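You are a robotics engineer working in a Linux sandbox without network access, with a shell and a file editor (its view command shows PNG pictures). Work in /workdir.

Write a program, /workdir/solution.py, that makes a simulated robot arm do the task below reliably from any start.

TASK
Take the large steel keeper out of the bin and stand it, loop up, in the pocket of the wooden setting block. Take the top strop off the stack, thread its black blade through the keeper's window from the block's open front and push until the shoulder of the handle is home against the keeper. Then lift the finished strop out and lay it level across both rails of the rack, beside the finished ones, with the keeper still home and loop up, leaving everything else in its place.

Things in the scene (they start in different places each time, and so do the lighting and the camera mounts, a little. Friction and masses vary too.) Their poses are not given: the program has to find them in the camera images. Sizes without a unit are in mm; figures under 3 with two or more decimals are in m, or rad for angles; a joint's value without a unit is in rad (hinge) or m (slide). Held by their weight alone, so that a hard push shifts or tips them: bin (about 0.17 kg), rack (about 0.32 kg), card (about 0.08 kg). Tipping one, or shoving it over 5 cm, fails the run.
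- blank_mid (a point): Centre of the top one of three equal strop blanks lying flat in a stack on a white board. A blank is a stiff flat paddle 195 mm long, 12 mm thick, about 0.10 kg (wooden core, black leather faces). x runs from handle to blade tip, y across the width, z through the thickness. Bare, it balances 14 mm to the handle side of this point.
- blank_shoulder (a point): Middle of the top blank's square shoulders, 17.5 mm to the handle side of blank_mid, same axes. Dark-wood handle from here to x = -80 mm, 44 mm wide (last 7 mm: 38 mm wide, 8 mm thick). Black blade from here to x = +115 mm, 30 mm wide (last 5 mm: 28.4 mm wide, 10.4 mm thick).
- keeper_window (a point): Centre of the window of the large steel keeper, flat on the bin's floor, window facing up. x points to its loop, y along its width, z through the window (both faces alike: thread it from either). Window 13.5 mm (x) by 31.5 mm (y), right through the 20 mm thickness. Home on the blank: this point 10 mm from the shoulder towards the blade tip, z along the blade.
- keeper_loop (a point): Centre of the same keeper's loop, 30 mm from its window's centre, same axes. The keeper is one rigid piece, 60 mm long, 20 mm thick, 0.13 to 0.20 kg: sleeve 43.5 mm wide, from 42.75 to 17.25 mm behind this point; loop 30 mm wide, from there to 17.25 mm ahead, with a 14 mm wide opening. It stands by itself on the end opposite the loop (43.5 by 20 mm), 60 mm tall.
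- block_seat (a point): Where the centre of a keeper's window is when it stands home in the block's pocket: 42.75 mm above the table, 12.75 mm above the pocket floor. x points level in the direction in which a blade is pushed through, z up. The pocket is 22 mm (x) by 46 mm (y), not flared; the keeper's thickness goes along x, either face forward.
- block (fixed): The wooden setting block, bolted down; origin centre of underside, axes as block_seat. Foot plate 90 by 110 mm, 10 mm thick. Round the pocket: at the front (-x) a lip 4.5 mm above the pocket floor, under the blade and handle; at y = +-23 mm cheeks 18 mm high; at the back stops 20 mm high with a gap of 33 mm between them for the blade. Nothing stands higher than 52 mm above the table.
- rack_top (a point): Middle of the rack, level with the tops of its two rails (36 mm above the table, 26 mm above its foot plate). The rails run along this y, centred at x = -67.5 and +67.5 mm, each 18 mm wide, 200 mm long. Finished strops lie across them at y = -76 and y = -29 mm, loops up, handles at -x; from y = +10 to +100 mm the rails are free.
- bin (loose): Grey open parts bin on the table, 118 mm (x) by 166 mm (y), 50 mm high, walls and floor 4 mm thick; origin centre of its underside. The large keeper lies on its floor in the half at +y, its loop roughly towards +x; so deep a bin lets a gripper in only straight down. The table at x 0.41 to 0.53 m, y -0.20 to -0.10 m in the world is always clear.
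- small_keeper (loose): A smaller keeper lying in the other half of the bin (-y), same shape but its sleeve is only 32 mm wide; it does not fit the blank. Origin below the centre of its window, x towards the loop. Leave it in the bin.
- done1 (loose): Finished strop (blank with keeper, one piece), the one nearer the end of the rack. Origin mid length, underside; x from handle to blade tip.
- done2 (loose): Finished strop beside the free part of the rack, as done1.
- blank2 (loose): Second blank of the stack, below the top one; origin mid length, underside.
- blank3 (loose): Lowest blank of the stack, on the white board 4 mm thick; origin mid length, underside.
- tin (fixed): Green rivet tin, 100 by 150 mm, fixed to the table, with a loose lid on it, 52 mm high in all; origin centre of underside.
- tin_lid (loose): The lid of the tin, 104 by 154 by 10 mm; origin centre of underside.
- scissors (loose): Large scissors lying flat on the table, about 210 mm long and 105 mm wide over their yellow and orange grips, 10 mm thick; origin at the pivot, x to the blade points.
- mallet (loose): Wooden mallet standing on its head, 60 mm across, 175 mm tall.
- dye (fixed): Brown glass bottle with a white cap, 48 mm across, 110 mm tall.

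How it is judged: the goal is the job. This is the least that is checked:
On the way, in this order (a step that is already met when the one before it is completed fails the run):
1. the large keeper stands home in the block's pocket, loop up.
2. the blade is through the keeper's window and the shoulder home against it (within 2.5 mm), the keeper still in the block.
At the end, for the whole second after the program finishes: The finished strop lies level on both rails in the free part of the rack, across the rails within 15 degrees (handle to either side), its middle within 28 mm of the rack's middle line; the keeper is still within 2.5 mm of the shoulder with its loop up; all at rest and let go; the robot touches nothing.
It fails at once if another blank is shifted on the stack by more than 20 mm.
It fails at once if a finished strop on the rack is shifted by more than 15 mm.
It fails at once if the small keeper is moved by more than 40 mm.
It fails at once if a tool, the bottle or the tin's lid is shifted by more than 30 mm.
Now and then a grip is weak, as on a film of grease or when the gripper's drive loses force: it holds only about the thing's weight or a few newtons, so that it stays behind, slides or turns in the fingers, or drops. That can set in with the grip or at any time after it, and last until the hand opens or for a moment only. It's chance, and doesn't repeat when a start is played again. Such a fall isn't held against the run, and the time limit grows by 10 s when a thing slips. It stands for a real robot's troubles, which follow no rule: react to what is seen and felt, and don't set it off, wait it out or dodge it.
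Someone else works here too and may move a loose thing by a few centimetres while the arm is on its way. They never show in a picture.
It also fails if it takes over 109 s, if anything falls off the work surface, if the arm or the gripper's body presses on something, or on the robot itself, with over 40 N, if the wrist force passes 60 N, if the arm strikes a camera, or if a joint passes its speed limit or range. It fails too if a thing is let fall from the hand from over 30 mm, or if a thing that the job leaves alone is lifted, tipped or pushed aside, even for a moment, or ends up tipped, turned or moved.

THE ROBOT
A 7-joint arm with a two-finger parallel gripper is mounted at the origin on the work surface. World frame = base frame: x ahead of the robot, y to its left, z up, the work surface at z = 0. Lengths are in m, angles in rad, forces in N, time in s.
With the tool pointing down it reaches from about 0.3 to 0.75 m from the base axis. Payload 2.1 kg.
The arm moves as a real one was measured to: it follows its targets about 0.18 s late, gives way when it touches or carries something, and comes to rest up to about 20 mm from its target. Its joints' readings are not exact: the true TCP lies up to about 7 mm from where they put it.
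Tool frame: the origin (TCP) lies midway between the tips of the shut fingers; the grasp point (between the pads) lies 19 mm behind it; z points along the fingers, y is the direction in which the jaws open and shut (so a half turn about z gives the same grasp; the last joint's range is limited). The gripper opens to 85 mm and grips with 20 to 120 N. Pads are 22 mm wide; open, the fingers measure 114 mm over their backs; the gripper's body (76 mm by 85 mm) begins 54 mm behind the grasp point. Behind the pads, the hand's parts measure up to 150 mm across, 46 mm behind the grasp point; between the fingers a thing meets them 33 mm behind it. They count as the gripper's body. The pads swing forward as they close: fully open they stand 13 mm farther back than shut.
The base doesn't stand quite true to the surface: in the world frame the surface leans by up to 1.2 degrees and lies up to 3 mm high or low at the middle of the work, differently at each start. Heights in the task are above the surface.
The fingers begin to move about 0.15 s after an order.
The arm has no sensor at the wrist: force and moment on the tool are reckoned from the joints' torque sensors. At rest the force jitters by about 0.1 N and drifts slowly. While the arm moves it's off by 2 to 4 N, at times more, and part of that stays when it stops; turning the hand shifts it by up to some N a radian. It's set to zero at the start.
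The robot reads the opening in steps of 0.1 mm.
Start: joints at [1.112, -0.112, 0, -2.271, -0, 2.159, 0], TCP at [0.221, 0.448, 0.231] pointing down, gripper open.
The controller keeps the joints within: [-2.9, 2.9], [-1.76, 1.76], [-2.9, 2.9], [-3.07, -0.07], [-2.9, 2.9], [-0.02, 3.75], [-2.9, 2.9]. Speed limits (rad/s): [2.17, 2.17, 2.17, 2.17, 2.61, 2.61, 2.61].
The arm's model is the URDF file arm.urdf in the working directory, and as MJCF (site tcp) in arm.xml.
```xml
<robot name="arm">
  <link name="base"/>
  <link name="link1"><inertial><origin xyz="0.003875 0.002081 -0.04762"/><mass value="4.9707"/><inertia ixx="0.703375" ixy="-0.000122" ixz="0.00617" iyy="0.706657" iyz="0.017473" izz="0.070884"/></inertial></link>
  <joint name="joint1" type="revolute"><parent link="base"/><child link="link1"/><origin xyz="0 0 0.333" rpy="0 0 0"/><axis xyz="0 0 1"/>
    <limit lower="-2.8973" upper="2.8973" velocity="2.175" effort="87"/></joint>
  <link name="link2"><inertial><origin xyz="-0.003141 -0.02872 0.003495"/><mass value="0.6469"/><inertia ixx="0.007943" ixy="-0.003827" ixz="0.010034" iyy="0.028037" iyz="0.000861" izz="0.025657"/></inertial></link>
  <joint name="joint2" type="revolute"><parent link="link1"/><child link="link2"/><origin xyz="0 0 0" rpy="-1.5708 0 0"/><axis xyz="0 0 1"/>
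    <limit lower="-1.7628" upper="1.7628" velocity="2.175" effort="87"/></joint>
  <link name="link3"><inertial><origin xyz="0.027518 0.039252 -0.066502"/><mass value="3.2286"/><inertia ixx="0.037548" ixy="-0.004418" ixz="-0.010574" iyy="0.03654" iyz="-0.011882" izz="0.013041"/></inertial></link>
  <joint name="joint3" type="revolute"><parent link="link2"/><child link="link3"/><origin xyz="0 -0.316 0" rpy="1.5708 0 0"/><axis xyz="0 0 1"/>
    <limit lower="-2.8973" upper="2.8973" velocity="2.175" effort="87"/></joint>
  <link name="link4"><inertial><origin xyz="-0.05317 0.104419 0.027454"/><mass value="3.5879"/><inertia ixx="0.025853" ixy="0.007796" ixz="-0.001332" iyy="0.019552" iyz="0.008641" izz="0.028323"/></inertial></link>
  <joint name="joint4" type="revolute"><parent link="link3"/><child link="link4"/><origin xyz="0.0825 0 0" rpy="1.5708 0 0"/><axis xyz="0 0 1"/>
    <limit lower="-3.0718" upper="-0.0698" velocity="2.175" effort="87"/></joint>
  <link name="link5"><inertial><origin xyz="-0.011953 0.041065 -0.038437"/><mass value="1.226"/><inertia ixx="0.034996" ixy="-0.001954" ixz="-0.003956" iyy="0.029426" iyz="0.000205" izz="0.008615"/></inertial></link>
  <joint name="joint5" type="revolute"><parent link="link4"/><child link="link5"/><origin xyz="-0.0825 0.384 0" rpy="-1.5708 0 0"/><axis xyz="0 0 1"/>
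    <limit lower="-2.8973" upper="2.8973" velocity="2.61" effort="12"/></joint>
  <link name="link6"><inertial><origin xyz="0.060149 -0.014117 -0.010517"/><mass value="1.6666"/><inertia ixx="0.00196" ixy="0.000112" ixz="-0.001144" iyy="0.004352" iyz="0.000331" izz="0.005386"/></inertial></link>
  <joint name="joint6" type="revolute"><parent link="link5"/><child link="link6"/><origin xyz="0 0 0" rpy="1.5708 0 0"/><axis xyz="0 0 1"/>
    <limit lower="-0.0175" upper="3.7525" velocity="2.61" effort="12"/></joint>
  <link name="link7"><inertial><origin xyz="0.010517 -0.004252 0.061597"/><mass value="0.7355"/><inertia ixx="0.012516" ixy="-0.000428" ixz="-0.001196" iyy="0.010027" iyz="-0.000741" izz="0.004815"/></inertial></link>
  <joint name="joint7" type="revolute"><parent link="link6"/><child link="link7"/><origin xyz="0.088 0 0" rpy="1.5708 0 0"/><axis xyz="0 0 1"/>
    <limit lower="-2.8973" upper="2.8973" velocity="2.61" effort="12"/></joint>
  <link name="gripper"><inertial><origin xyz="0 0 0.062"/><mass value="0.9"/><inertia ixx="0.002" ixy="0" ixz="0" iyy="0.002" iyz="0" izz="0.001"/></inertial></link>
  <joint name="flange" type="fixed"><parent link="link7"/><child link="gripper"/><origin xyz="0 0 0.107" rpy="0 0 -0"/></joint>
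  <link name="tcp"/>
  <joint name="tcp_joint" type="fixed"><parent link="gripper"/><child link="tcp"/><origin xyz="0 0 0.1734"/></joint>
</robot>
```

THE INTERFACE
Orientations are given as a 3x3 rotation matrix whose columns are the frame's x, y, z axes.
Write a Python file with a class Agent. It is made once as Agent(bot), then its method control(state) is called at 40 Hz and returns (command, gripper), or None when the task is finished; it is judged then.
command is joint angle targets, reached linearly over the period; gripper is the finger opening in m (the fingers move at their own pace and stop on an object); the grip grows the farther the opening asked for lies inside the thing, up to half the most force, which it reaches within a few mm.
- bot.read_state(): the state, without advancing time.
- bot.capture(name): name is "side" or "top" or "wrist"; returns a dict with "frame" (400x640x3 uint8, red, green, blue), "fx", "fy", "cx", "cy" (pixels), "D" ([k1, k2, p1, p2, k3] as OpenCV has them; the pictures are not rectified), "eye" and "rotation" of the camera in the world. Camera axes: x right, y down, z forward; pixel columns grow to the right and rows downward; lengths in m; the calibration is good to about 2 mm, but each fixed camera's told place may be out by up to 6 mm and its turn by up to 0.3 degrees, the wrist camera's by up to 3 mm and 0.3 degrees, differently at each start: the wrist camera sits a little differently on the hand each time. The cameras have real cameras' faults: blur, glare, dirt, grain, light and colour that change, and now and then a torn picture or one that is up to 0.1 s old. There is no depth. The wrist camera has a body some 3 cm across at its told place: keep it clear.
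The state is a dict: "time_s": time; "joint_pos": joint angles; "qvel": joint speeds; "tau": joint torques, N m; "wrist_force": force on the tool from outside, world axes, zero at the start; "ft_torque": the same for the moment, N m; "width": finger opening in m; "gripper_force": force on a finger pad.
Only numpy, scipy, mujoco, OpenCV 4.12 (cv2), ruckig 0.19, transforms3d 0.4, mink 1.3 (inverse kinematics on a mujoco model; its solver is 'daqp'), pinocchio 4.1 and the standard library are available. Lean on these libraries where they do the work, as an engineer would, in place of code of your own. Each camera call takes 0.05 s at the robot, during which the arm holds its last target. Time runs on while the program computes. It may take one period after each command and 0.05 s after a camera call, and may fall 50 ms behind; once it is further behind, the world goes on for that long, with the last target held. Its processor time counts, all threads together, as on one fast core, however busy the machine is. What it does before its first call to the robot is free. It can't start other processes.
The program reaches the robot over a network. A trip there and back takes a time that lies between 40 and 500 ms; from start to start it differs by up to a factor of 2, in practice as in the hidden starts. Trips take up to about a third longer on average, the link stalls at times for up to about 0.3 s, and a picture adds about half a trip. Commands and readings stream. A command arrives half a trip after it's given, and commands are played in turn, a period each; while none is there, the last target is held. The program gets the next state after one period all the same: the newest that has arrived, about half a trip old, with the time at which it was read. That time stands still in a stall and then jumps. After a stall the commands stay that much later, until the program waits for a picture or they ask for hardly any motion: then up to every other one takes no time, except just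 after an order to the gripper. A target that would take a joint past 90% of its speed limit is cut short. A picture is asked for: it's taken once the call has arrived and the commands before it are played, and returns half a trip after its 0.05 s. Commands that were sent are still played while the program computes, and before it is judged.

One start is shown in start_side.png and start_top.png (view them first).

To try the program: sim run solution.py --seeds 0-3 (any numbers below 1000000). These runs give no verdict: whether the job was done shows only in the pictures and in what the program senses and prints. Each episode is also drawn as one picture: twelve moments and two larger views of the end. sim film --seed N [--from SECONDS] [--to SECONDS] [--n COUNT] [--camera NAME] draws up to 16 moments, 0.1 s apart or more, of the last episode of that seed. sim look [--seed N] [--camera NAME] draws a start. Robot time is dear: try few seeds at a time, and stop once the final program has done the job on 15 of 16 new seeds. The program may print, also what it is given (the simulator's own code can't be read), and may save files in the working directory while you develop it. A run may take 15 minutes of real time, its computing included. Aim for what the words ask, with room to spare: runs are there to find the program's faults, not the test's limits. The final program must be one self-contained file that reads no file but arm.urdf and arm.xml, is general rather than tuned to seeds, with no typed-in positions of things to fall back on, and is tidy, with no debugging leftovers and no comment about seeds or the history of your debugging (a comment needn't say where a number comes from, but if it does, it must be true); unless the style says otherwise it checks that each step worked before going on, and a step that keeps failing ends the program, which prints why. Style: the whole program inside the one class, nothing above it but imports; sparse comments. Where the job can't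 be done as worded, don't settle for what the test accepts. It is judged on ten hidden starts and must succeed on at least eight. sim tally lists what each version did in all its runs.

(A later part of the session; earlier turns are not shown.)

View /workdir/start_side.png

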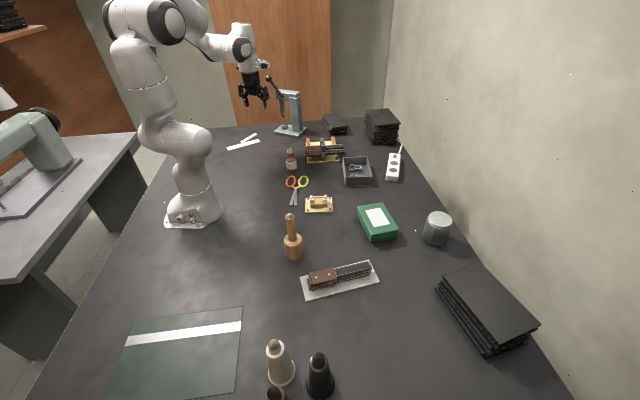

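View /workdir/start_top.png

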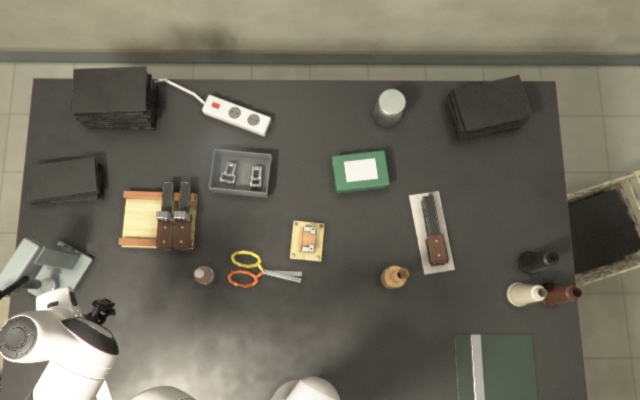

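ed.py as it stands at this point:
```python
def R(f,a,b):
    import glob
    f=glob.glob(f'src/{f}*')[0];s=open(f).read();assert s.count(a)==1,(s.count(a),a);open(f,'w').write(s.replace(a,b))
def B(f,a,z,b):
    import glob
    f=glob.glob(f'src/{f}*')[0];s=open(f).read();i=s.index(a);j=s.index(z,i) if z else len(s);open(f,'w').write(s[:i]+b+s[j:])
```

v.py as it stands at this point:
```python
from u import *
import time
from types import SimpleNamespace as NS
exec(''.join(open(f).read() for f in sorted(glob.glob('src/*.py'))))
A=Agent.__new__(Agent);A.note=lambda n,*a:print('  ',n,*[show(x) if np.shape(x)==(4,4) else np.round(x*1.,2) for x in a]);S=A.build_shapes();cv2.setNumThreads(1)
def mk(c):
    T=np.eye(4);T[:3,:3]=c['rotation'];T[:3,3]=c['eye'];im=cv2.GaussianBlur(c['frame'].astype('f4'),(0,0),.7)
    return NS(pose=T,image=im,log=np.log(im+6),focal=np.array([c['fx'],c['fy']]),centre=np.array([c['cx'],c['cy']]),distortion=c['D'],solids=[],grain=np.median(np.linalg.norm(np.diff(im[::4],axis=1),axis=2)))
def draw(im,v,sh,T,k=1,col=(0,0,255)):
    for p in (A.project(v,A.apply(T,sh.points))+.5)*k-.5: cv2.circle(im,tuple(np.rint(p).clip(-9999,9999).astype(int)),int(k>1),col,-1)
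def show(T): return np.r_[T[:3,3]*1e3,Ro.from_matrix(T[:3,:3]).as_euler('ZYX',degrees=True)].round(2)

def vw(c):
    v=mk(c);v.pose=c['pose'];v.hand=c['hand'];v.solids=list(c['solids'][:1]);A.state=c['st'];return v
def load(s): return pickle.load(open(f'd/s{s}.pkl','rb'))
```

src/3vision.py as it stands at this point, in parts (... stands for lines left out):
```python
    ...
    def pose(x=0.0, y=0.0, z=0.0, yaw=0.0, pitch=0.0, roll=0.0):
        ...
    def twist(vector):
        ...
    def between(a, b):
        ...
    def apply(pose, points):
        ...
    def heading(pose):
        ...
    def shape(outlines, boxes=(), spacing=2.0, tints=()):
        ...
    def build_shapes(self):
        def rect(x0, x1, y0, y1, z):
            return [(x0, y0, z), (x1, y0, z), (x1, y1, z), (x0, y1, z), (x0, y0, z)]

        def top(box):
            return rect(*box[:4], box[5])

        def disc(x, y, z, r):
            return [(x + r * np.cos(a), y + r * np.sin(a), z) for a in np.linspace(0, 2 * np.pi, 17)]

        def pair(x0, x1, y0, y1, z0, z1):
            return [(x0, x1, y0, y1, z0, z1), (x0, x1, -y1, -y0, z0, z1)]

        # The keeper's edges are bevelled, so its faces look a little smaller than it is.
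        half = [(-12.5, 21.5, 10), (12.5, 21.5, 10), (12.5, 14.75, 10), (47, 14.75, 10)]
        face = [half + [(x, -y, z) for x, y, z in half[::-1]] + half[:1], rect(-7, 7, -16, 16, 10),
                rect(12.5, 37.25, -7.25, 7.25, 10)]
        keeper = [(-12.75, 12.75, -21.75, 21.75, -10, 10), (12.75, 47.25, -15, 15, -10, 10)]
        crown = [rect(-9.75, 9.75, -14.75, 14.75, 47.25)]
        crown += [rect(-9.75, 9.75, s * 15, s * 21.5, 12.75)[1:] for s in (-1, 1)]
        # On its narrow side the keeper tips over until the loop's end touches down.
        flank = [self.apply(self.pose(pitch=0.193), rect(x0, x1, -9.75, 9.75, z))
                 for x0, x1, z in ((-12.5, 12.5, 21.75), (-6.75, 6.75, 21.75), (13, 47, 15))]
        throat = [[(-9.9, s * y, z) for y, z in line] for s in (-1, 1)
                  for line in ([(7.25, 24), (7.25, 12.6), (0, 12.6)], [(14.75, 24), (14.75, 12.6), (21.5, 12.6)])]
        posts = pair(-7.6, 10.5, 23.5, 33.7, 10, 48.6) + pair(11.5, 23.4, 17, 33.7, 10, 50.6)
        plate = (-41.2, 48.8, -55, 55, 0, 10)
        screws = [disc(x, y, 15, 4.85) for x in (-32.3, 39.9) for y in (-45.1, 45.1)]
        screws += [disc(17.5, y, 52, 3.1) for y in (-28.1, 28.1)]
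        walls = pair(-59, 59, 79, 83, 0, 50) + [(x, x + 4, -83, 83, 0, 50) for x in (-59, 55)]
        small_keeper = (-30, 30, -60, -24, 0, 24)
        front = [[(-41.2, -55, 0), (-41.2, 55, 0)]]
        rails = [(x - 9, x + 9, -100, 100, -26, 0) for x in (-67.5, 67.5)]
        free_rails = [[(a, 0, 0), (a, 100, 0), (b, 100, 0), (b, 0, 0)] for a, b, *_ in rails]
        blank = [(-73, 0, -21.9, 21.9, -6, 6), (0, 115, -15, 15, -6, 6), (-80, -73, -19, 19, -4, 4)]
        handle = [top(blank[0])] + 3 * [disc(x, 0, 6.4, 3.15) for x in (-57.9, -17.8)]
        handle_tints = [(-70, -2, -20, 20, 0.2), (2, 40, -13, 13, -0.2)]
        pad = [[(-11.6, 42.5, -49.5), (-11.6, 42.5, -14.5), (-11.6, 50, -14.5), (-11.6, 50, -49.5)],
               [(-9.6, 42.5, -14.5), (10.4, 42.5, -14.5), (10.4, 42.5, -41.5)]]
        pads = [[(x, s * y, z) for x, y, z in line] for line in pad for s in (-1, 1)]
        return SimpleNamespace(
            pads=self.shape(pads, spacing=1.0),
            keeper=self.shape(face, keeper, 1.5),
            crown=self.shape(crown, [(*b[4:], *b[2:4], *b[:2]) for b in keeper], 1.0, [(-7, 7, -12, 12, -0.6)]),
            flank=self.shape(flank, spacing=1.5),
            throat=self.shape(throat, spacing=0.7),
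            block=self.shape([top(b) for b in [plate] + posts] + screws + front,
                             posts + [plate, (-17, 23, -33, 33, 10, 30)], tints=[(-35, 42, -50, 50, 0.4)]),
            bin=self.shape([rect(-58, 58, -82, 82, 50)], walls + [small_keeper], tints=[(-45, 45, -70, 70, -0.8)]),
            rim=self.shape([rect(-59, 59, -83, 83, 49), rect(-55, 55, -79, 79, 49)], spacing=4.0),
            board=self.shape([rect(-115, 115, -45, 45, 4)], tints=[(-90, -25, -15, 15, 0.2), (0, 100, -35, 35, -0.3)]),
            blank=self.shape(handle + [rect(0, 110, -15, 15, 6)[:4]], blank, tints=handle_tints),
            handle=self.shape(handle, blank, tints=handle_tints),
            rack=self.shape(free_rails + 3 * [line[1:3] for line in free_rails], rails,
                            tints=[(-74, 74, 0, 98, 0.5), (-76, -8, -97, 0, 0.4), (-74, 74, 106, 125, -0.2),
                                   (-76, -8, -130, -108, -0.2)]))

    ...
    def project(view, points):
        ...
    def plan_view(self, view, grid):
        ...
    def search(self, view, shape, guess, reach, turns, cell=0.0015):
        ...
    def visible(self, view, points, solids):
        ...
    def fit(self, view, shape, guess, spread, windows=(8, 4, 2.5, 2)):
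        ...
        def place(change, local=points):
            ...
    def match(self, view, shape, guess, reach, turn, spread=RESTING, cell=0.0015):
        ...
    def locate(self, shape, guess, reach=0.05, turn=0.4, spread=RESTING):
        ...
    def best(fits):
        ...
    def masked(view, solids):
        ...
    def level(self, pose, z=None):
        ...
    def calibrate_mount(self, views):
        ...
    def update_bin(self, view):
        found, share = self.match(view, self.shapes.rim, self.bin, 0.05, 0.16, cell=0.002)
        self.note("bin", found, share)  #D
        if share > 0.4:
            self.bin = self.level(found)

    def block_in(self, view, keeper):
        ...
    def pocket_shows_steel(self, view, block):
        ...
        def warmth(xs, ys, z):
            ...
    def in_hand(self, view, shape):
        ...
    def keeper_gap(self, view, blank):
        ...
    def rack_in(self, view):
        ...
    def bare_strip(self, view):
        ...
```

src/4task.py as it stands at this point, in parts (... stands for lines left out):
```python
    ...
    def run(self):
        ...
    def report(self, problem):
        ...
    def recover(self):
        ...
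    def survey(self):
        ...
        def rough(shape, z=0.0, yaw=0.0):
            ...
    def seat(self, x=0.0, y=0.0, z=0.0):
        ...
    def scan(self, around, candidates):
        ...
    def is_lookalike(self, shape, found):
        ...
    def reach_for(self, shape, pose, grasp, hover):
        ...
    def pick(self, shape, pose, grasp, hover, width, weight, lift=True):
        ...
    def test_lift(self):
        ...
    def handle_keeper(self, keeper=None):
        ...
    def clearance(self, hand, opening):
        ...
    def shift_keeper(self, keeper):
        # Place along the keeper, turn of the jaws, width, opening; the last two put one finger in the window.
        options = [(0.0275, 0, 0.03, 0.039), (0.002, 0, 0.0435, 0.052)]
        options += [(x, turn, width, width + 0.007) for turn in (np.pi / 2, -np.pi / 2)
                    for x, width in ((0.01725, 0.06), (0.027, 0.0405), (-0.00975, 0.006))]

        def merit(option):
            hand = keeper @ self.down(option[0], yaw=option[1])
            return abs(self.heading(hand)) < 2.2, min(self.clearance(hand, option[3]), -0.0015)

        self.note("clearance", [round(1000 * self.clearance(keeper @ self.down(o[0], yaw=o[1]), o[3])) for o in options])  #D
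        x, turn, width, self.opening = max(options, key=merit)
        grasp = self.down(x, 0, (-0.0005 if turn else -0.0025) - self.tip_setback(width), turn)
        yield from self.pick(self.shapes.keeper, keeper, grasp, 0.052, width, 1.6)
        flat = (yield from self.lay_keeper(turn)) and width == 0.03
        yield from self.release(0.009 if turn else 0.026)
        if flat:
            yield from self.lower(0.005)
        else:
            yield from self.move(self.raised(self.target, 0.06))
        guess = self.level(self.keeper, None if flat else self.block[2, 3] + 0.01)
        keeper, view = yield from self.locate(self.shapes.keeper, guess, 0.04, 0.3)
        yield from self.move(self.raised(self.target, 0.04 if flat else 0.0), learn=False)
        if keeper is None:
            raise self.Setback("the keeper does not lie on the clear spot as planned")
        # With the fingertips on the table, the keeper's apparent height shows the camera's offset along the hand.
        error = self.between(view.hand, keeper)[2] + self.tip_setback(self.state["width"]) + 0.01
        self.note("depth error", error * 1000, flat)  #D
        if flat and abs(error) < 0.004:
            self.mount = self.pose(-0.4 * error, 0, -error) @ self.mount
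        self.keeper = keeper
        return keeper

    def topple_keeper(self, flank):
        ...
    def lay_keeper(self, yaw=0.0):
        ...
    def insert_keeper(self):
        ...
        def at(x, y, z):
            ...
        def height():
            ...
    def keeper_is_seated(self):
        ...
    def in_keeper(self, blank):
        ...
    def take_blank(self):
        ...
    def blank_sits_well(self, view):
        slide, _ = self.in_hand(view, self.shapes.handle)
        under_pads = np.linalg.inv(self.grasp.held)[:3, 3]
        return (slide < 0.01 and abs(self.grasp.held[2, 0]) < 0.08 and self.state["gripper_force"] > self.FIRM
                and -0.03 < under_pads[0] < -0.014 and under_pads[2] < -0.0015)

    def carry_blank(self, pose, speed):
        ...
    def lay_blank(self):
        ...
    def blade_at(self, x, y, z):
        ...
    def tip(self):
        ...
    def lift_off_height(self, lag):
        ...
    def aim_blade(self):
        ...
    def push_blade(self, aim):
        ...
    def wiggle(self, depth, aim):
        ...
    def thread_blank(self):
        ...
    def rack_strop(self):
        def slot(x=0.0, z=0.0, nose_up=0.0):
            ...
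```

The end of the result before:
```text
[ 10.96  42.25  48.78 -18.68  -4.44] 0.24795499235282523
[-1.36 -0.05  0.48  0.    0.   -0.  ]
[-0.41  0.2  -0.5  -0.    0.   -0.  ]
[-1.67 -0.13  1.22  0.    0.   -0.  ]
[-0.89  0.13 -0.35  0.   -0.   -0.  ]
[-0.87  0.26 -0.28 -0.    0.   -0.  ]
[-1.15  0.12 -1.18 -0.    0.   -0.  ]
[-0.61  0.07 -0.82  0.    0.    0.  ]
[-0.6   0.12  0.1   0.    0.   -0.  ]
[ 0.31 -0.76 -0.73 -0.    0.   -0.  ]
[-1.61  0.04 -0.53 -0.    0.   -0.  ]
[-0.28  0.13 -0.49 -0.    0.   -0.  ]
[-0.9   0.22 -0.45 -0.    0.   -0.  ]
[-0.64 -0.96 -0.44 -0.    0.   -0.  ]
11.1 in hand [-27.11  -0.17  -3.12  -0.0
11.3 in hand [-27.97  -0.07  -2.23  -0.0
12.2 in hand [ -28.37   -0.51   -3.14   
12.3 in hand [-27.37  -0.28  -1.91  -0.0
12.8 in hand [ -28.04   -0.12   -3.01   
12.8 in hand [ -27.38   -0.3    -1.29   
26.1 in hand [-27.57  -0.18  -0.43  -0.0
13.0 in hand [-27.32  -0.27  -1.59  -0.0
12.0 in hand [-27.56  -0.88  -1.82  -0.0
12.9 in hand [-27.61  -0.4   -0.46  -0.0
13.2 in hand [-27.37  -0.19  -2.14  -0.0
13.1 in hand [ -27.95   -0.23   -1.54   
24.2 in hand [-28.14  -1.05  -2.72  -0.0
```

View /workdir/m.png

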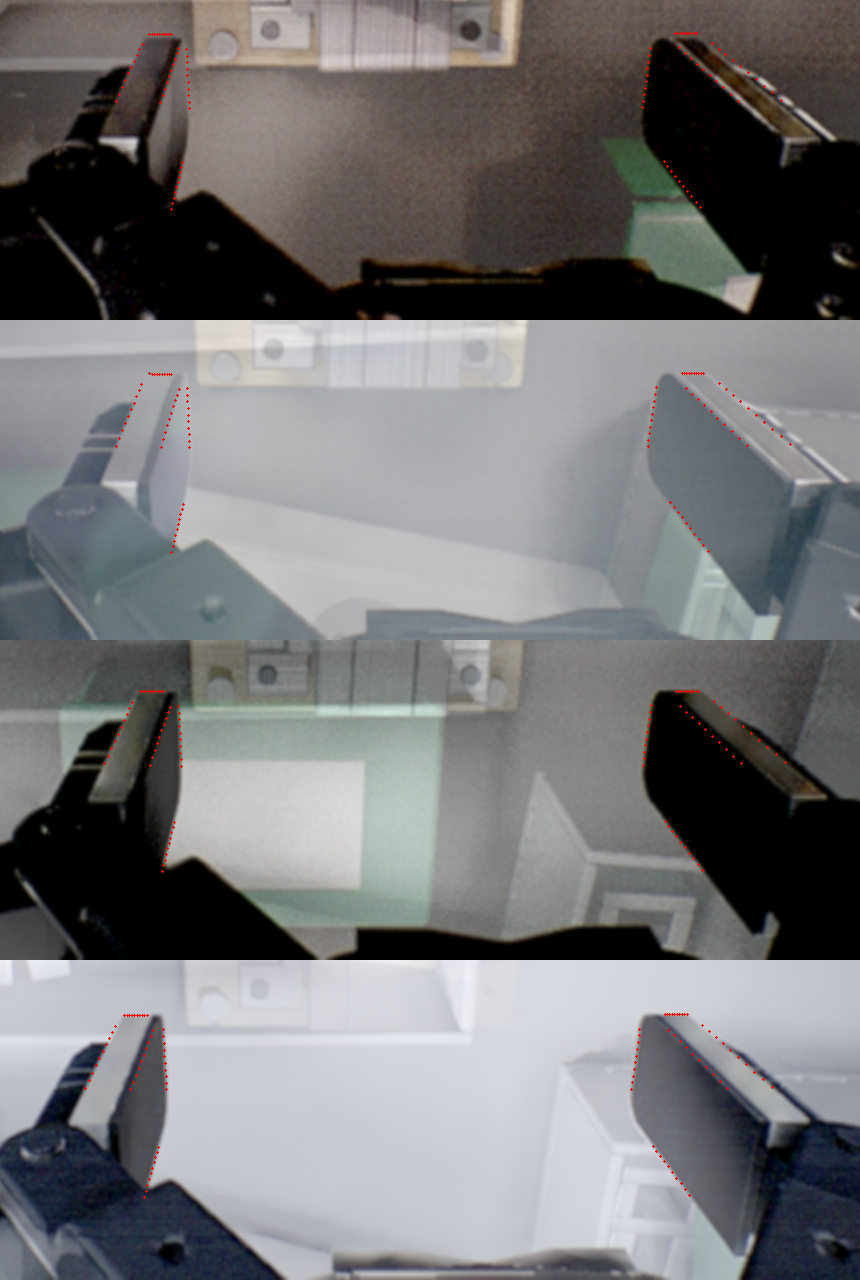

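```bash
cd /workdir; python - <<'E'
from ed import *
B(3,"        pad = [[","        pads = [[(x",'''        pad = [[(-11, 42.4, -46), (-11, 42.4, -21)], [(-6, 42.5, -14.4), (6, 42.5, -14.4)],
               [(11, 42.5, -21), (11, 42.5, -40)], [(-11, 48.8, -19), (-11, 48.8, -46)]]
        pad += 3 * [[(-11, 43, -19), (-11, 48.8, -19)]]
''')
R(3,"        found, share = self.match(view, self.shapes.rim, self.bin, 0.05, 0.16, cell=0.002)\n",'''        found, share = self.best(self.match(view, self.shapes.rim, self.level(self.bin, z), 0.05, 0.16, cell=0.002)
                                 for z in (-0.007, 0, 0.007))
''')
B(4,"        # Place along the keeper","        yield from self.pick(self.shapes.keeper",'''        # Place along the keeper, fingertip height, turn of the jaws, width; the last two have a finger in the window.
        options = [(0.0275, -0.0025, 0, 0.03), (0.002, -0.0025, 0, 0.0435)]
        options += [(x, z, turn, width) for turn in (np.pi / 2, -np.pi / 2)
                    for x, z, width in ((0.01725, -0.001, 0.06), (0.027, 0.003, 0.0405), (-0.00975, 0.003, 0.006))]

        def merit(option):
            hand = keeper @ self.down(option[0], 0, *option[1:3])
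            return abs(self.heading(hand)) < 2.2, min(self.clearance(hand, option[3] + 0.008), -0.0015)

        x, z, turn, width = max(options, key=merit)
        self.note("option", x, turn)  #D
        self.opening = width + (0.005 if z > 0 else 0.009)
        grasp = self.down(x, 0, z - self.tip_setback(width), turn)
''')
R(4,"abs(self.grasp.held[2, 0]) < 0.08","abs(self.grasp.held[2, 0]) < 0.12")
E
cat > t9.py <<'E'
from v import *
import re
A.shapes=S;A.note=lambda *a:0
for s in (5,7,8,9,10,11,12,13,14,15,16,17,18):
    L,V,Fi,N=load(s);A.mount=np.eye(4);A.note=lambda n,*a:setattr(A,'q',a[-1]);A.calibrate_mount([vw(V[1]),vw(V[2])]);q=A.q
    c=[c for c in V if c['name']=='wrist'][-1];m=np.linalg.inv(c['hand'])@c['pose']@np.linalg.inv(mk(c).pose)@c['hand']
    y=float(re.findall(r'-?\d+\.\d*',[n for n in N if 'in hand' in n][0])[2])
    A.bin=A.search(mk(V[0]),S.bin,A.pose(.54,0,0),(.2,.5),np.arange(-.36,.37,.06),.003)[0];A.update_bin(vw(V[2]));K=max([x[3] for x in Fi if x[0]==2 and x[1]=='keeper'],key=lambda r:r[1])[0]
    print(s,show(A.mount)[:3],'err',show(A.mount)[:3]-show(m)[:3]+(0,y,0),round(q,2),show(np.linalg.inv(A.bin)@K)[:4],round(A.q,2))
E
python t9.py; cat > build.sh <<'E'
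cat src/*.py | grep -v '#D$' > solution.py
E
sh build.sh; wc solution.py; awk 'length>120' solution.py; sed -n '/# ---- the job/,$p' solution.py
```

```text
5 [ 1.36  0.99 -2.82] err [ 0.69 -0.21 -0.34] 0.57 [-12.27  37.24  13.13   5.13] 0.79
7 [-0.51 -0.6  -0.34] err [ 0.33 -0.23  0.37] 0.72 [-11.91  38.82  12.31   2.51] 0.81
8 [-1.38 -0.97 -2.63] err [ 1.54 -0.38 -1.69] 0.61 [-15.46  44.66  17.55  -2.16] 0.78
9 [-0.66  1.46 -0.73] err [ 0.78 -0.34  0.04] 0.75 [-14.42  40.84  12.62   7.36] 0.74
10 [-2.51 -1.61 -2.86] err [ 0.58 -0.23 -0.43] 0.89 [-12.77  37.88  12.92  -0.57] 0.86
11 [-2.87  0.99 -2.05] err [ 1.05 -0.37  0.86] 0.77 [-19.94  38.06  13.7    7.04] 0.77
12 [0.36 0.04 0.16] err [ 0.74 -0.23  0.62] 0.57 [-20.64  43.99  25.18   7.14] 0.62
13 [-0.62  1.7   0.25] err [ 0.64 -0.35 -0.23] 0.73 [-16.37  40.53  13.54  -6.71] 0.7
14 [-2.04  0.92 -1.07] err [-0.46 -0.06  0.14] 0.76 [-20.02  35.57  14.65   3.  ] 0.63
15 [ 0.01 -2.41  1.08] err [ 1.54 -0.3   0.14] 0.86 [-17.79  41.39  13.19   2.01] 0.64
16 [-2.15 -0.4   0.26] err [ 0.29 -0.32  0.23] 0.77 [-21.23  40.35  11.16   2.66] 0.7
17 [ 1.02 -0.28  0.58] err [ 0.83 -0.37  0.05] 0.87 [-16.1   36.34  13.23  -8.3 ] 0.84
18 [-2.47  0.6   0.69] err [-0.21 -0.29  0.26] 0.6 [-21.96  37.26  12.35   3.55] 0.76
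 1112  6825 59974 solution.py
        found, share = self.best(self.fit(view, shape, self.pose(*sight * k) @ rough, spread) for k in (0, -0.025, 0.025))
        rails, share = self.fit(view, self.shapes.rack, rough, (0.004, 0.001, 0.001, 0.003, 0.003, 0.005), (12, 6, 3, 2))
                (shape, 0.012, 0.65), (shape, 0.045, 0.68), (self.shapes.crown, 0.013, 0.75), (self.shapes.flank, 0.024, 0.7)])
    # ---- the job ----

    def run(self):
        for attempt in range(self.ATTEMPTS):
            try:
                if attempt:
                    yield from self.recover()
                while self.stage != "racked":
                    yield from {"unknown": self.survey, "loose": self.handle_keeper,
                                "seated": self.thread_blank, "threaded": self.rack_strop}[self.stage]()
                print("The finished strop lies on the rack.")
                return
            except self.Setback as problem:
                self.report(problem)
        print(f"Giving up after {self.ATTEMPTS} setbacks, with the keeper's stage at '{self.stage}'.")

    def report(self, problem):
        print(f"At {self.state['time_s']:.1f} s: {problem}.")

    def recover(self):
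        """Stop, then leave the hand either empty and clear, or with the blank soundly held."""
        if self.grasp:
            self.grasp.watched = False
        yield from self.halt()
        if self.grasp and self.grasp.name == "keeper":
            yield from self.lay_keeper()
        elif self.grasp:
            if not self.grasp.doubted and self.blank_sits_well((yield from self.look())):
                self.grasp.doubted = True
                return
            yield from self.lay_blank()
        yield from self.release(0.012 if self.opening == 0 else 0.0)
        yield from self.move(self.raised(self.target, max(0.0, 0.11 - self.target[2, 3])), learn=False)

    def survey(self):
        shapes, top = self.shapes, self.capture("top")

        def rough(shape, z=0.0, yaw=0.0):
            turns = yaw + np.arange(-0.36, 0.37, 0.06)
            return self.search(top, shape, self.pose(0.54, 0, z), (0.2, 0.5), turns, 0.003)[0]

        block, self.bin, self.rack = rough(shapes.block, yaw=-np.pi / 2), rough(shapes.bin), rough(shapes.rack, 0.036)
        self.blank = self.stack = rough(shapes.board) @ self.pose(-0.0175, 0, 0.034)
        self.parking = self.bare_strip(top)
        self.opening = 0.085
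        over_block = self.down(block[0, 3] + 0.035, block[1, 3], 0.11)
        yield from self.move(self.raised(over_block, 0.1), over_block, blend=0.1)
        self.block, block_view = yield from self.locate(shapes.block, block, 0.04, 0.15)
        if self.block is None:
            raise self.Setback("the block was not found")
        in_bin = self.pose(-0.017, 0.04, 0.014)
        yield from self.move(self.bin @ in_bin @ self.down(0.05, 0, 0.1))
        bin_view = yield from self.look()
        self.update_bin(bin_view)
        keeper, share = self.match(bin_view, shapes.keeper, self.bin @ in_bin, 0.04, 0.7)
        self.keeper = self.bin @ in_bin
        self.calibrate_mount([block_view, bin_view])
        self.stage = "loose"
        yield from self.handle_keeper(keeper if share > 0.55 else None)

    def seat(self, x=0.0, y=0.0, z=0.0):
        return self.block @ self.pose(x, y, self.SEAT_HEIGHT + z)

    def scan(self, around, candidates):
        """Hunt for a fallen part; the candidates are (shape, height above the table, least share)."""
        self.opening = 0.085
        for dx, dy in ((0, 0), (0.1, 0), (-0.08, 0), (0, 0.15), (0, -0.15)):
            x, y = np.clip(around[0, 3] + dx, 0.33, 0.68), np.clip(around[1, 3] + dy, -0.45, 0.45)
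            x = min(x, np.sqrt(0.71 ** 2 - y ** 2))
            yield from self.travel(self.down(x + 0.03, y, 0.2), 0.2)
            view = yield from self.look()
            if np.hypot(x - self.bin[0, 3], y - self.bin[1, 3]) < 0.1:
                self.update_bin(view)
            view.solids += [(np.array([[(-0.11, 0.11), (-0.105, -0.003), (-0.036, 0.016)]]), self.rack),
                            (np.array([[(-0.085, 0.0), (-0.025, 0.025), (-0.034, -0.003)]]), self.stack)]
            fits = []
            for shape, height, need in candidates:
                guess = self.pose(x + 0.02, y, height + self.block[2, 3])
                found, share = self.match(view, shape, guess, (0.13, 0.18), np.pi, self.FALLEN, 0.0025)
                fits.append((found, -1 if self.is_lookalike(shape, found) else share - need, shape))
            found, margin, shape = self.best(fits)
            if margin > 0 and shape is self.shapes.handle:
                # The handle looks much the same either way round; the blade decides.
                ways = found, found @ self.pose(-0.0757, yaw=np.pi)
                found, _ = self.best(self.fit(view, self.shapes.blank, way @ self.pose(pitch=a), self.FALLEN)
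                                     for way in ways for a in (-0.08, 0, 0.08))
            if margin > 0:
                return found, shape
        raise self.Setback("the fallen part was not found")

    def is_lookalike(self, shape, found):
        """Could this fit be of the small keeper, the block's caps, a finished strop or the next blank?"""
        if shape is self.shapes.handle:
            x, y, z = self.between(self.stack, found)[:3]
            next_blank = np.hypot(x, y) < 0.02 and -0.03 < z < -0.007
            x, y, _ = self.between(self.rack, found)[:3]
            return next_blank or abs(x) < 0.05 and -0.1 < y < -0.01
        x, y, _ = self.between(self.bin, found)[:3]
        if shape is not self.shapes.keeper:
            at_bin = abs(x) < 0.075 and abs(y) < 0.1 and not (abs(x) < 0.045 and -0.01 < y < 0.07)
            near = min(np.linalg.norm((found - other)[:2, 3]) - size
                       for other, size in ((self.block, 0.06), (self.rack, 0.13), (self.stack, 0.13)))
            return at_bin or near < 0 or found[2, 2] < 0.98 or abs(found[2, 3] - 0.02) > 0.02
        return abs(x) < 0.05 and -0.075 < y < -0.02

    def reach_for(self, shape, pose, grasp, hover):
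        """Hover and look until the part stays put, then bring the open fingers round it."""
        for _ in range(3):
            leaning = pose[2, 2] < 0.998
            pose = pose if leaning else self.level(pose)
            above = self.raised(pose @ grasp, hover)
            far = np.linalg.norm((above - self.target)[:2, 3]) > 0.07
            yield from self.travel(above, max(self.target[2, 3], 0.11) if far else 0.0)
            found, _ = yield from self.locate(shape, pose, 0.05, 0.3, self.FALLEN if leaning else self.RESTING)
            if found is None:
                raise self.Setback("the part to be gripped is not where it was")
            pose, moved = found, np.linalg.norm((found - pose)[:3, 3])
            if moved < 0.01:
                break
        yield from self.move(self.raised(pose @ grasp, hover), learn=False)
        yield from self.move(self.raised(pose @ grasp, 0.02))
        yield from self.move(pose @ grasp, speed=0.04, learn=False)
        yield from self.settle(0.0009)
        return pose

    def pick(self, shape, pose, grasp, hover, width, weight, lift=True):
        """Grip a part and lift it a little; if the grip proves weak, put it back and grip again."""
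        opening, name = self.opening, "blank" if shape is self.shapes.handle else "keeper"
        for _ in range(3):
            pose = yield from self.reach_for(shape, pose, grasp, hover)
            part = pose @ self.upright if shape is self.shapes.crown else pose
            setattr(self, name, part)
            try:
                yield from self.grip(name, part, width, weight)
                if lift:
                    yield from self.test_lift()
                return
            except self.Setback as problem:
                self.report(problem)
            self.opening = opening
            yield from self.release(0.0)
        raise self.Setback(f"no sound grip on the {name}")

    def test_lift(self):
        start = self.target
        yield from self.move(self.raised(start, 0.011), speed=0.03, learn=False)
        yield from self.wait(0.25)
        if self.grasp.shaken:
            yield from self.move(start, speed=0.025, learn=False)
            yield from self.wait(0.2)
            yield from self.release(0.008)
            raise self.Setback("the grip weakened as the part was lifted")

    # ---- the keeper ----

    def handle_keeper(self, keeper=None):
        """Lay it on the clear spot, grip it aslant and swing it upright into the pocket."""
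        shape = self.shapes.keeper
        if keeper is None:
            if np.linalg.norm((self.keeper - self.block)[:2, 3]) < 0.04 and (yield from self.keeper_is_seated()):
                return
            keeper, shape = yield from self.scan(self.keeper, [
                (shape, 0.012, 0.65), (shape, 0.045, 0.68), (self.shapes.crown, 0.013, 0.75), (self.shapes.flank, 0.024, 0.7)])
        if shape is self.shapes.flank:
            yield from self.topple_keeper(keeper)
            return
        if shape is self.shapes.crown:
            if np.cos(self.heading(keeper) + 0.5) < 0:
                keeper = keeper @ self.pose(yaw=np.pi)
            self.opening = 0.05
            yield from self.pick(shape, self.level(keeper), self.down(z=0.026), 0.045, 0.03, 1.6)
        else:
            self.keeper = keeper
            while np.linalg.norm(keeper[:2, 3] - self.CLEAR_SPOT) > 0.03 or abs(self.heading(keeper)) > 0.4:
                keeper = yield from self.shift_keeper(keeper)
            self.opening = 0.055
            yield from self.pick(shape, keeper, self.down(0.025, tilt=np.pi / 4), 0.025, 0.03, 1.6)
        yield from self.insert_keeper()
        if not (yield from self.keeper_is_seated()):
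            raise self.Setback("the keeper does not stand in the pocket")

    def clearance(self, hand, opening):
        """Least distance between the open fingertips and the things beside which a keeper may lie."""
        across = np.outer((-1, 1), opening / 2 + np.linspace(0, 0.014, 6)).ravel()
        tips = self.apply(hand, [(x, y, 0) for x in np.linspace(-0.011, 0.011, 7) for y in across])
        gaps = []
        for pose, shape in ((self.bin, self.shapes.bin), (self.block, self.shapes.block)):
            local = self.apply(np.linalg.inv(pose), tips)[:, None]
            gaps.append(np.maximum(shape.boxes[..., 0] - local, local - shape.boxes[..., 1]).max(2).min())
        return min(gaps)

    def shift_keeper(self, keeper):
        # Place along the keeper, fingertip height, turn of the jaws, width; the last two have a finger in the window.
        options = [(0.0275, -0.0025, 0, 0.03), (0.002, -0.0025, 0, 0.0435)]
        options += [(x, z, turn, width) for turn in (np.pi / 2, -np.pi / 2)
                    for x, z, width in ((0.01725, -0.001, 0.06), (0.027, 0.003, 0.0405), (-0.00975, 0.003, 0.006))]

        def merit(option):
            hand = keeper @ self.down(option[0], 0, *option[1:3])
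            return abs(self.heading(hand)) < 2.2, min(self.clearance(hand, option[3] + 0.008), -0.0015)

        x, z, turn, width = max(options, key=merit)
        self.opening = width + (0.005 if z > 0 else 0.009)
        grasp = self.down(x, 0, z - self.tip_setback(width), turn)
        yield from self.pick(self.shapes.keeper, keeper, grasp, 0.052, width, 1.6)
        flat = (yield from self.lay_keeper(turn)) and width == 0.03
        yield from self.release(0.009 if turn else 0.026)
        if flat:
            yield from self.lower(0.005)
        else:
            yield from self.move(self.raised(self.target, 0.06))
        guess = self.level(self.keeper, None if flat else self.block[2, 3] + 0.01)
        keeper, view = yield from self.locate(self.shapes.keeper, guess, 0.04, 0.3)
        yield from self.move(self.raised(self.target, 0.04 if flat else 0.0), learn=False)
        if keeper is None:
            raise self.Setback("the keeper does not lie on the clear spot as planned")
        # With the fingertips on the table, the keeper's apparent height shows the camera's offset along the hand.
        error = self.between(view.hand, keeper)[2] + self.tip_setback(self.state["width"]) + 0.01
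        if flat and abs(error) < 0.004:
            self.mount = self.pose(-0.4 * error, 0, -error) @ self.mount
        self.keeper = keeper
        return keeper

    def topple_keeper(self, flank):
        """Set a keeper that lies on its narrow side down aslant, so that it tips onto its face."""
        self.opening = 0.036
        grasp = self.down(0.018, 0, -0.001, np.pi * (np.cos(self.heading(flank)) < 0))
        yield from self.pick(self.shapes.flank, self.level(flank), grasp, 0.045, 0.02, 1.6)
        spot = self.pose(*self.CLEAR_SPOT, self.block[2, 3] + 0.045, roll=-0.6) @ self.down(0.018)
        yield from self.travel(spot, 0.105)
        yield from self.lower(0.02)
        yield from self.release(0.065)
        yield from self.move(self.target @ self.pose(z=-0.05), learn=False)

    def lay_keeper(self, yaw=0.0):
        """Lower the held keeper onto the clear spot; tells whether it was seen to sit flat in the fingers."""
        tilt = np.pi / 4 if 0.5 < -self.grasp.held[2, 0] < 0.93 else 0.0
        along = np.linalg.inv(self.grasp.held)[0, 3]
        spot = self.pose(*self.CLEAR_SPOT, self.block[2, 3] + 0.008) @ self.down(along, 0, 0, yaw, tilt)
        yield from self.travel(self.raised(spot, 0.045), 0.105)
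        slide, turn = self.in_hand((yield from self.look()), self.shapes.keeper)
        flat = slide < 0.005 and turn < 0.1 and self.carried()[2, 2] > 0.99
        if flat:
            yield from self.move(self.raised(spot, 0.012))
        yield from self.lower((self.target - spot)[2, 3] + 0.003)
        return flat

    def insert_keeper(self):
        """Down between the cheeks ahead of the pocket, back against the stops, and down along them."""
        def at(x, y, z):
            return self.carrying(self.seat(x, y, z) @ self.upright)

        def height():
            return self.between(self.seat(), self.carried())[2]

        yield from self.travel(at(-0.005, 0, 0.032), 0.115)
        for x, y in ((-0.005, 0), (-0.009, 0.0013), (-0.009, -0.0013)):
            yield from self.settle(0.002)
            view = yield from self.look()
            if view.hand[2, 2] > -0.95 or self.grip_changed():
                slide, turn = self.in_hand(view, self.shapes.keeper)
                if slide > 0.02 or turn > 0.2:
                    raise self.Setback("the keeper has turned in the fingers")
            block, share = self.block_in(view, self.carried())
            if share < 0.42:
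                continue
            self.block = block
            yield from self.move(at(x, y, 0.025))
            yield from self.settle()
            yield from self.move(at(x, y, 0.011), speed=0.03, learn=False)
            yield from self.rest()
            if height() < 0.0135:
                yield from self.move(at(0.005, y, 0.01), at(0.004, y - 0.001, -0.006),
                                     speed=0.025, blend=0.001, learn=False)
                yield from self.rest()
                if height() < 0.0038:
                    yield from self.move(at(0.001, y - 0.0005, height() - 0.002), learn=False)
                    yield from self.release(0.03)
                    return
            yield from self.move(at(x, y, 0.03), speed=0.08, learn=False)
        raise self.Setback("the keeper does not go into the pocket")

    def keeper_is_seated(self):
        self.opening = 0.085
        yield from self.travel(self.block @ self.down(0.0, 0, 0.11), 0.11)
        for _ in range(2):
            view = yield from self.look()
            block, share = self.block_in(view, self.seat() @ self.upright)
            crown, seen = self.fit(view, self.shapes.crown, block @ self.pose(z=self.SEAT_HEIGHT),
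                                   (0.001, 0.0015, 0.001, 0.003, 0.01, 0.03))
            offset = self.between(block, crown)[:3] - (0, 0, self.SEAT_HEIGHT)
            if min(share, seen) > 0.45 and abs(offset).max() < 0.0032 and self.pocket_shows_steel(view, block):
                self.block, self.window_offset, self.stage = block, offset[1].clip(-0.0015, 0.0015), "seated"
                return True
        self.stage = "loose"
        return False

    # ---- the blank ----

    def in_keeper(self, blank):
        x, y, z, _, _, yaw = self.between(self.seat(), blank)
        return -self.BLADE - 0.008 < x < 0 and abs(y) < 0.02 and z < 0.02 and abs(yaw) < 0.2

    def take_blank(self):
        shapes, self.opening = self.shapes, 0.064
        expected = self.level(self.blank)
        if np.linalg.norm((expected - self.stack)[:2, 3]) < 0.03:
            expected = self.level(self.stack)
        blank = None
        if expected[2, 3] < 0.06:
            yield from self.travel(self.level(expected, self.TRAVEL_HEIGHT) @ self.down())
            blank, _ = yield from self.locate(shapes.blank, expected, 0.06)
        if blank is None or abs((blank - expected)[2, 3]) > (0.012 if self.blank is self.stack else 0.007):
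            blank, _ = yield from self.scan(expected, [(shapes.handle, z, 0.6) for z in (0.008, 0.035)])
        if np.linalg.norm((blank - self.stack)[:2, 3]) < 0.07 and self.blank is self.stack:
            self.stack = blank.copy()
        self.blank = blank
        # The fingertips stay above the underside, clear of the next blank.
        grasp = self.down(-0.019, 0, -0.0028 - self.tip_setback(0.044))
        hover, weight = (0.06, 2.6) if self.stage == "threaded" else (0.035, 1.0)
        yield from self.pick(shapes.handle, blank, grasp, hover, 0.044, weight, lift=not self.in_keeper(blank))

    def blank_sits_well(self, view):
        slide, _ = self.in_hand(view, self.shapes.handle)
        under_pads = np.linalg.inv(self.grasp.held)[:3, 3]
        return (slide < 0.01 and abs(self.grasp.held[2, 0]) < 0.12 and self.state["gripper_force"] > self.FIRM
                and -0.03 < under_pads[0] < -0.014 and under_pads[2] < -0.0015)

    def carry_blank(self, pose, speed):
        self.grasp.watched, self.grasp.force = True, self.state["gripper_force"]
        yield from self.travel(self.carrying(pose), speed=speed)
        self.grasp.watched = False

    def lay_blank(self):
        """Set a badly held blank down: in the keeper if that will bear it, else on the table."""
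        if self.in_keeper(self.carried()):
            depth = self.tip()[0]
            if depth > self.BLADE - 0.02:
                yield from self.move(self.blade_at(depth, 0, 0), speed=0.03, learn=False)
                return
            yield from self.move(self.blade_at(-0.025, 0, 0), speed=0.08, learn=False)
        rest = self.raised(self.parking, self.block[2, 3]) @ self.down(-0.019, 0, -0.004)
        # Backing away on the way down lets a drooping blade trail out flat.
        yield from self.travel(self.raised(rest, 0.135) @ self.pose(0.04), 0.17, 0.35)
        yield from self.move(self.raised(rest, 0.025), speed=0.08, learn=False)
        yield from self.lower(0.025)

    def blade_at(self, x, y, z):
        return self.carrying(self.seat(x - self.BLADE, y, z))

    def tip(self):
        return self.between(self.seat(), self.carried() @ self.pose(self.BLADE))[:3]

    def lift_off_height(self, lag):
        """The tip's height as it left the keeper: the pad force falls in step with the blank's flex until then."""
        tip = self.grasp.held @ self.pose(self.BLADE)
        heights = np.array([self.between(self.seat(), self.forward(r["joint_pos"]) @ tip)[2] for r in self.history])
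        extra = np.array([r["gripper_force"] for r in self.history]) - self.state["gripper_force"]
        late = (extra > 0.1 * extra[0]) & (extra < 0.7 * extra[0])
        if extra[0] < 0.08 or len(set(extra[late])) < 2:
            return heights[0] + 0.85 * lag
        return np.clip(np.polyfit(extra[late], heights[late], 1)[1], heights[0] + 0.3 * lag, heights[0] + 2 * lag)

    def aim_blade(self):
        """Find the blade tip's true height by resting it on the keeper's top, then bring it before the window."""
        y, top = self.window_offset, 0.05325
        yield from self.carry_blank(self.seat(0.003 - self.BLADE, y, top + 0.014), 0.45)
        if not self.blank_sits_well((yield from self.look())):
            raise self.Setback("the blank has moved in the fingers")
        yield from self.move(self.blade_at(0.003, y, top + 0.01))
        yield from self.settle(0.001)
        try:
            lag = yield from self.lower(0.012)
        except self.Setback:
            if self.grasp:
                self.grasp.doubted, self.stage = True, "loose"
            raise
        self.history, clear = [self.state], self.raised(self.target, lag + 0.009)
        yield from self.move(clear, speed=0.03, learn=False)
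        yield from self.wait(0.4)
        if self.grasp.shaken:
            raise self.Setback("the grip weakened while the blade was aimed")
        droop = self.lift_off_height(lag) - top
        self.grasp.held = self.grasp.held @ self.pose(-0.03) @ self.pose(pitch=droop / 0.138) @ self.pose(0.03)
        yield from self.move(clear, self.blade_at(-0.021, y, top + 0.005), self.blade_at(-0.019, y, 0),
                             speed=0.12, blend=0.002, learn=False)
        yield from self.settle(0.0005, self.apply(self.grasp.held, (self.BLADE, 0, 0)))

    def push_blade(self, aim):
        """Advance on a short leash, so that a snag meets little force, until the shoulder stops the blade."""
        lead, trail = self.tip()[0], deque(maxlen=26)
        for tick in range(500):
            depth = self.tip()[0]
            trail.append(depth)
            speed, leash = (0.07, 0.035) if depth > 0.02 else (0.025, 0.012)
            lead = min(lead + speed * self.PERIOD, depth + leash, self.BLADE + 0.003)
            yield self.command(self.blade_at(lead, *aim), learn=False)
            if len(trail) == trail.maxlen and depth - trail[10] < 0.0008:
                if depth > self.BLADE - 0.017:
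                    return aim
                aim = yield from self.wiggle(depth, aim)
                lead = depth + 0.009
                trail.clear()
                yield from self.move(self.blade_at(lead, *aim), learn=False)
        raise self.Setback("the blade does not slide home")

    def wiggle(self, depth, aim):
        """Circle ever wider under a light, pulsing push until the blade goes on; returns a better aim."""
        for now in np.arange(0, 9, self.PERIOD):
            radius = min(0.008 * now, 0.002 + 0.0005 * now)
            spot = aim + radius * np.array([np.sin(5 * now), 0.9 * np.cos(5 * now)])
            yield self.command(self.blade_at(depth + 0.005 + 0.003 * np.cos(17 * now), *spot), learn=False)
            if self.tip()[0] > depth + 0.0032:
                return aim + (0.7 * (self.tip()[1:] - aim)).clip(-0.0025, 0.0025)
        self.grasp.doubted = True
        raise self.Setback("the blade does not find the window")

    def thread_blank(self):
        if not self.grasp:
            yield from self.take_blank()
        if self.in_keeper(self.carried()):
            yield from self.move(self.blade_at(self.tip()[0], self.window_offset, 0), speed=0.05, learn=False)
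        else:
            yield from self.aim_blade()
        aim = np.array([self.window_offset, 0.0])
        for _ in range(3):
            aim = yield from self.push_blade(aim)
            eased = self.blade_at(self.tip()[0] + 0.001, *aim)
            view = yield from self.look()
            calm = not self.grasp.shaken
            sound = self.blank_sits_well(view) and calm
            if self.keeper_gap(view, self.grasp.seen) < 0.0025:
                break
        else:
            self.grasp.doubted = True
            raise self.Setback("the shoulder is not seen home against the keeper")
        self.stage = "threaded"
        yield from self.move(eased, learn=False)
        if not sound:
            yield from self.release()
            raise self.Setback("the blank moved in the fingers while it was pushed")

    def rack_strop(self):
        def slot(x=0.0, z=0.0, nose_up=0.0):
            return self.rack @ self.pose(*self.RACK_SLOT) @ self.pose(x, 0, z, pitch=-nose_up)

        if not self.grasp:
            yield from self.take_blank()
        self.load = 2.6
        if self.in_keeper(self.carried()):
            yield from self.test_lift()
            yield from self.move(self.raised(self.target, 0.014), speed=0.08, learn=False)
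        yield from self.carry_blank(slot(0.04, 0.088, 0.04), 0.35)
        for _ in range(4):
            view = yield from self.look()
            if not self.blank_sits_well(view):
                raise self.Setback("the strop has moved in the fingers")
            gap = self.keeper_gap(view, self.grasp.seen)
            view.solids.append((self.shapes.blank.boxes + (-0.002, 0.002), self.carried()))
            rack = self.rack_in(view)
            if rack is None:
                continue
            self.rack, moved = rack, np.linalg.norm((rack - self.rack)[:2, 3])
            if moved < 0.008 and self.between(slot(), self.carried())[2] < 0.07:
                break
            yield from self.move(self.carrying(slot(0.02, 0.065, 0.02)))
        else:
            raise self.Setback("the rack was not made out")
        yield from self.move(self.carrying(slot(0, 0.012)))
        if 0.002 < gap < np.inf or self.keeper_slid:
            # The far rail catches the hanging keeper and slides it back to the shoulder.
            yield from self.move(*(self.carrying(slot(x, 0.002)) for x in (0, 0.055, 0)),
                                 speed=0.05, blend=0, learn=False)
        yield from self.lower((self.target - self.carrying(slot()))[2, 3] + 0.002)
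        yield from self.release()
        yield from self.move(self.raised(self.target, 0.07), slot(0.02, 0.085) @ self.down(), learn=False)
        strop, view = yield from self.locate(self.shapes.handle, slot(), 0.025, 0.3)
        if strop is None:
            raise self.Setback("the strop is not seen lying on the rack")
        self.blank, miss = strop, abs(self.between(slot(), strop))
        gap = self.keeper_gap(view, strop)
        if gap > 0.002:
            gap = min(gap, self.keeper_gap((yield from self.look()), strop))
        if gap == np.inf:
            self.stage = "loose"
            raise self.Setback("the keeper is no longer on the blade")
        self.keeper_slid = gap > 0.002
        if self.keeper_slid or (miss > (0.015, 0.018, 0.007, 0.06, 0.06, 0.17)).any():
            raise self.Setback("the strop does not lie right, or its keeper is not home")
        self.stage = "racked"
```

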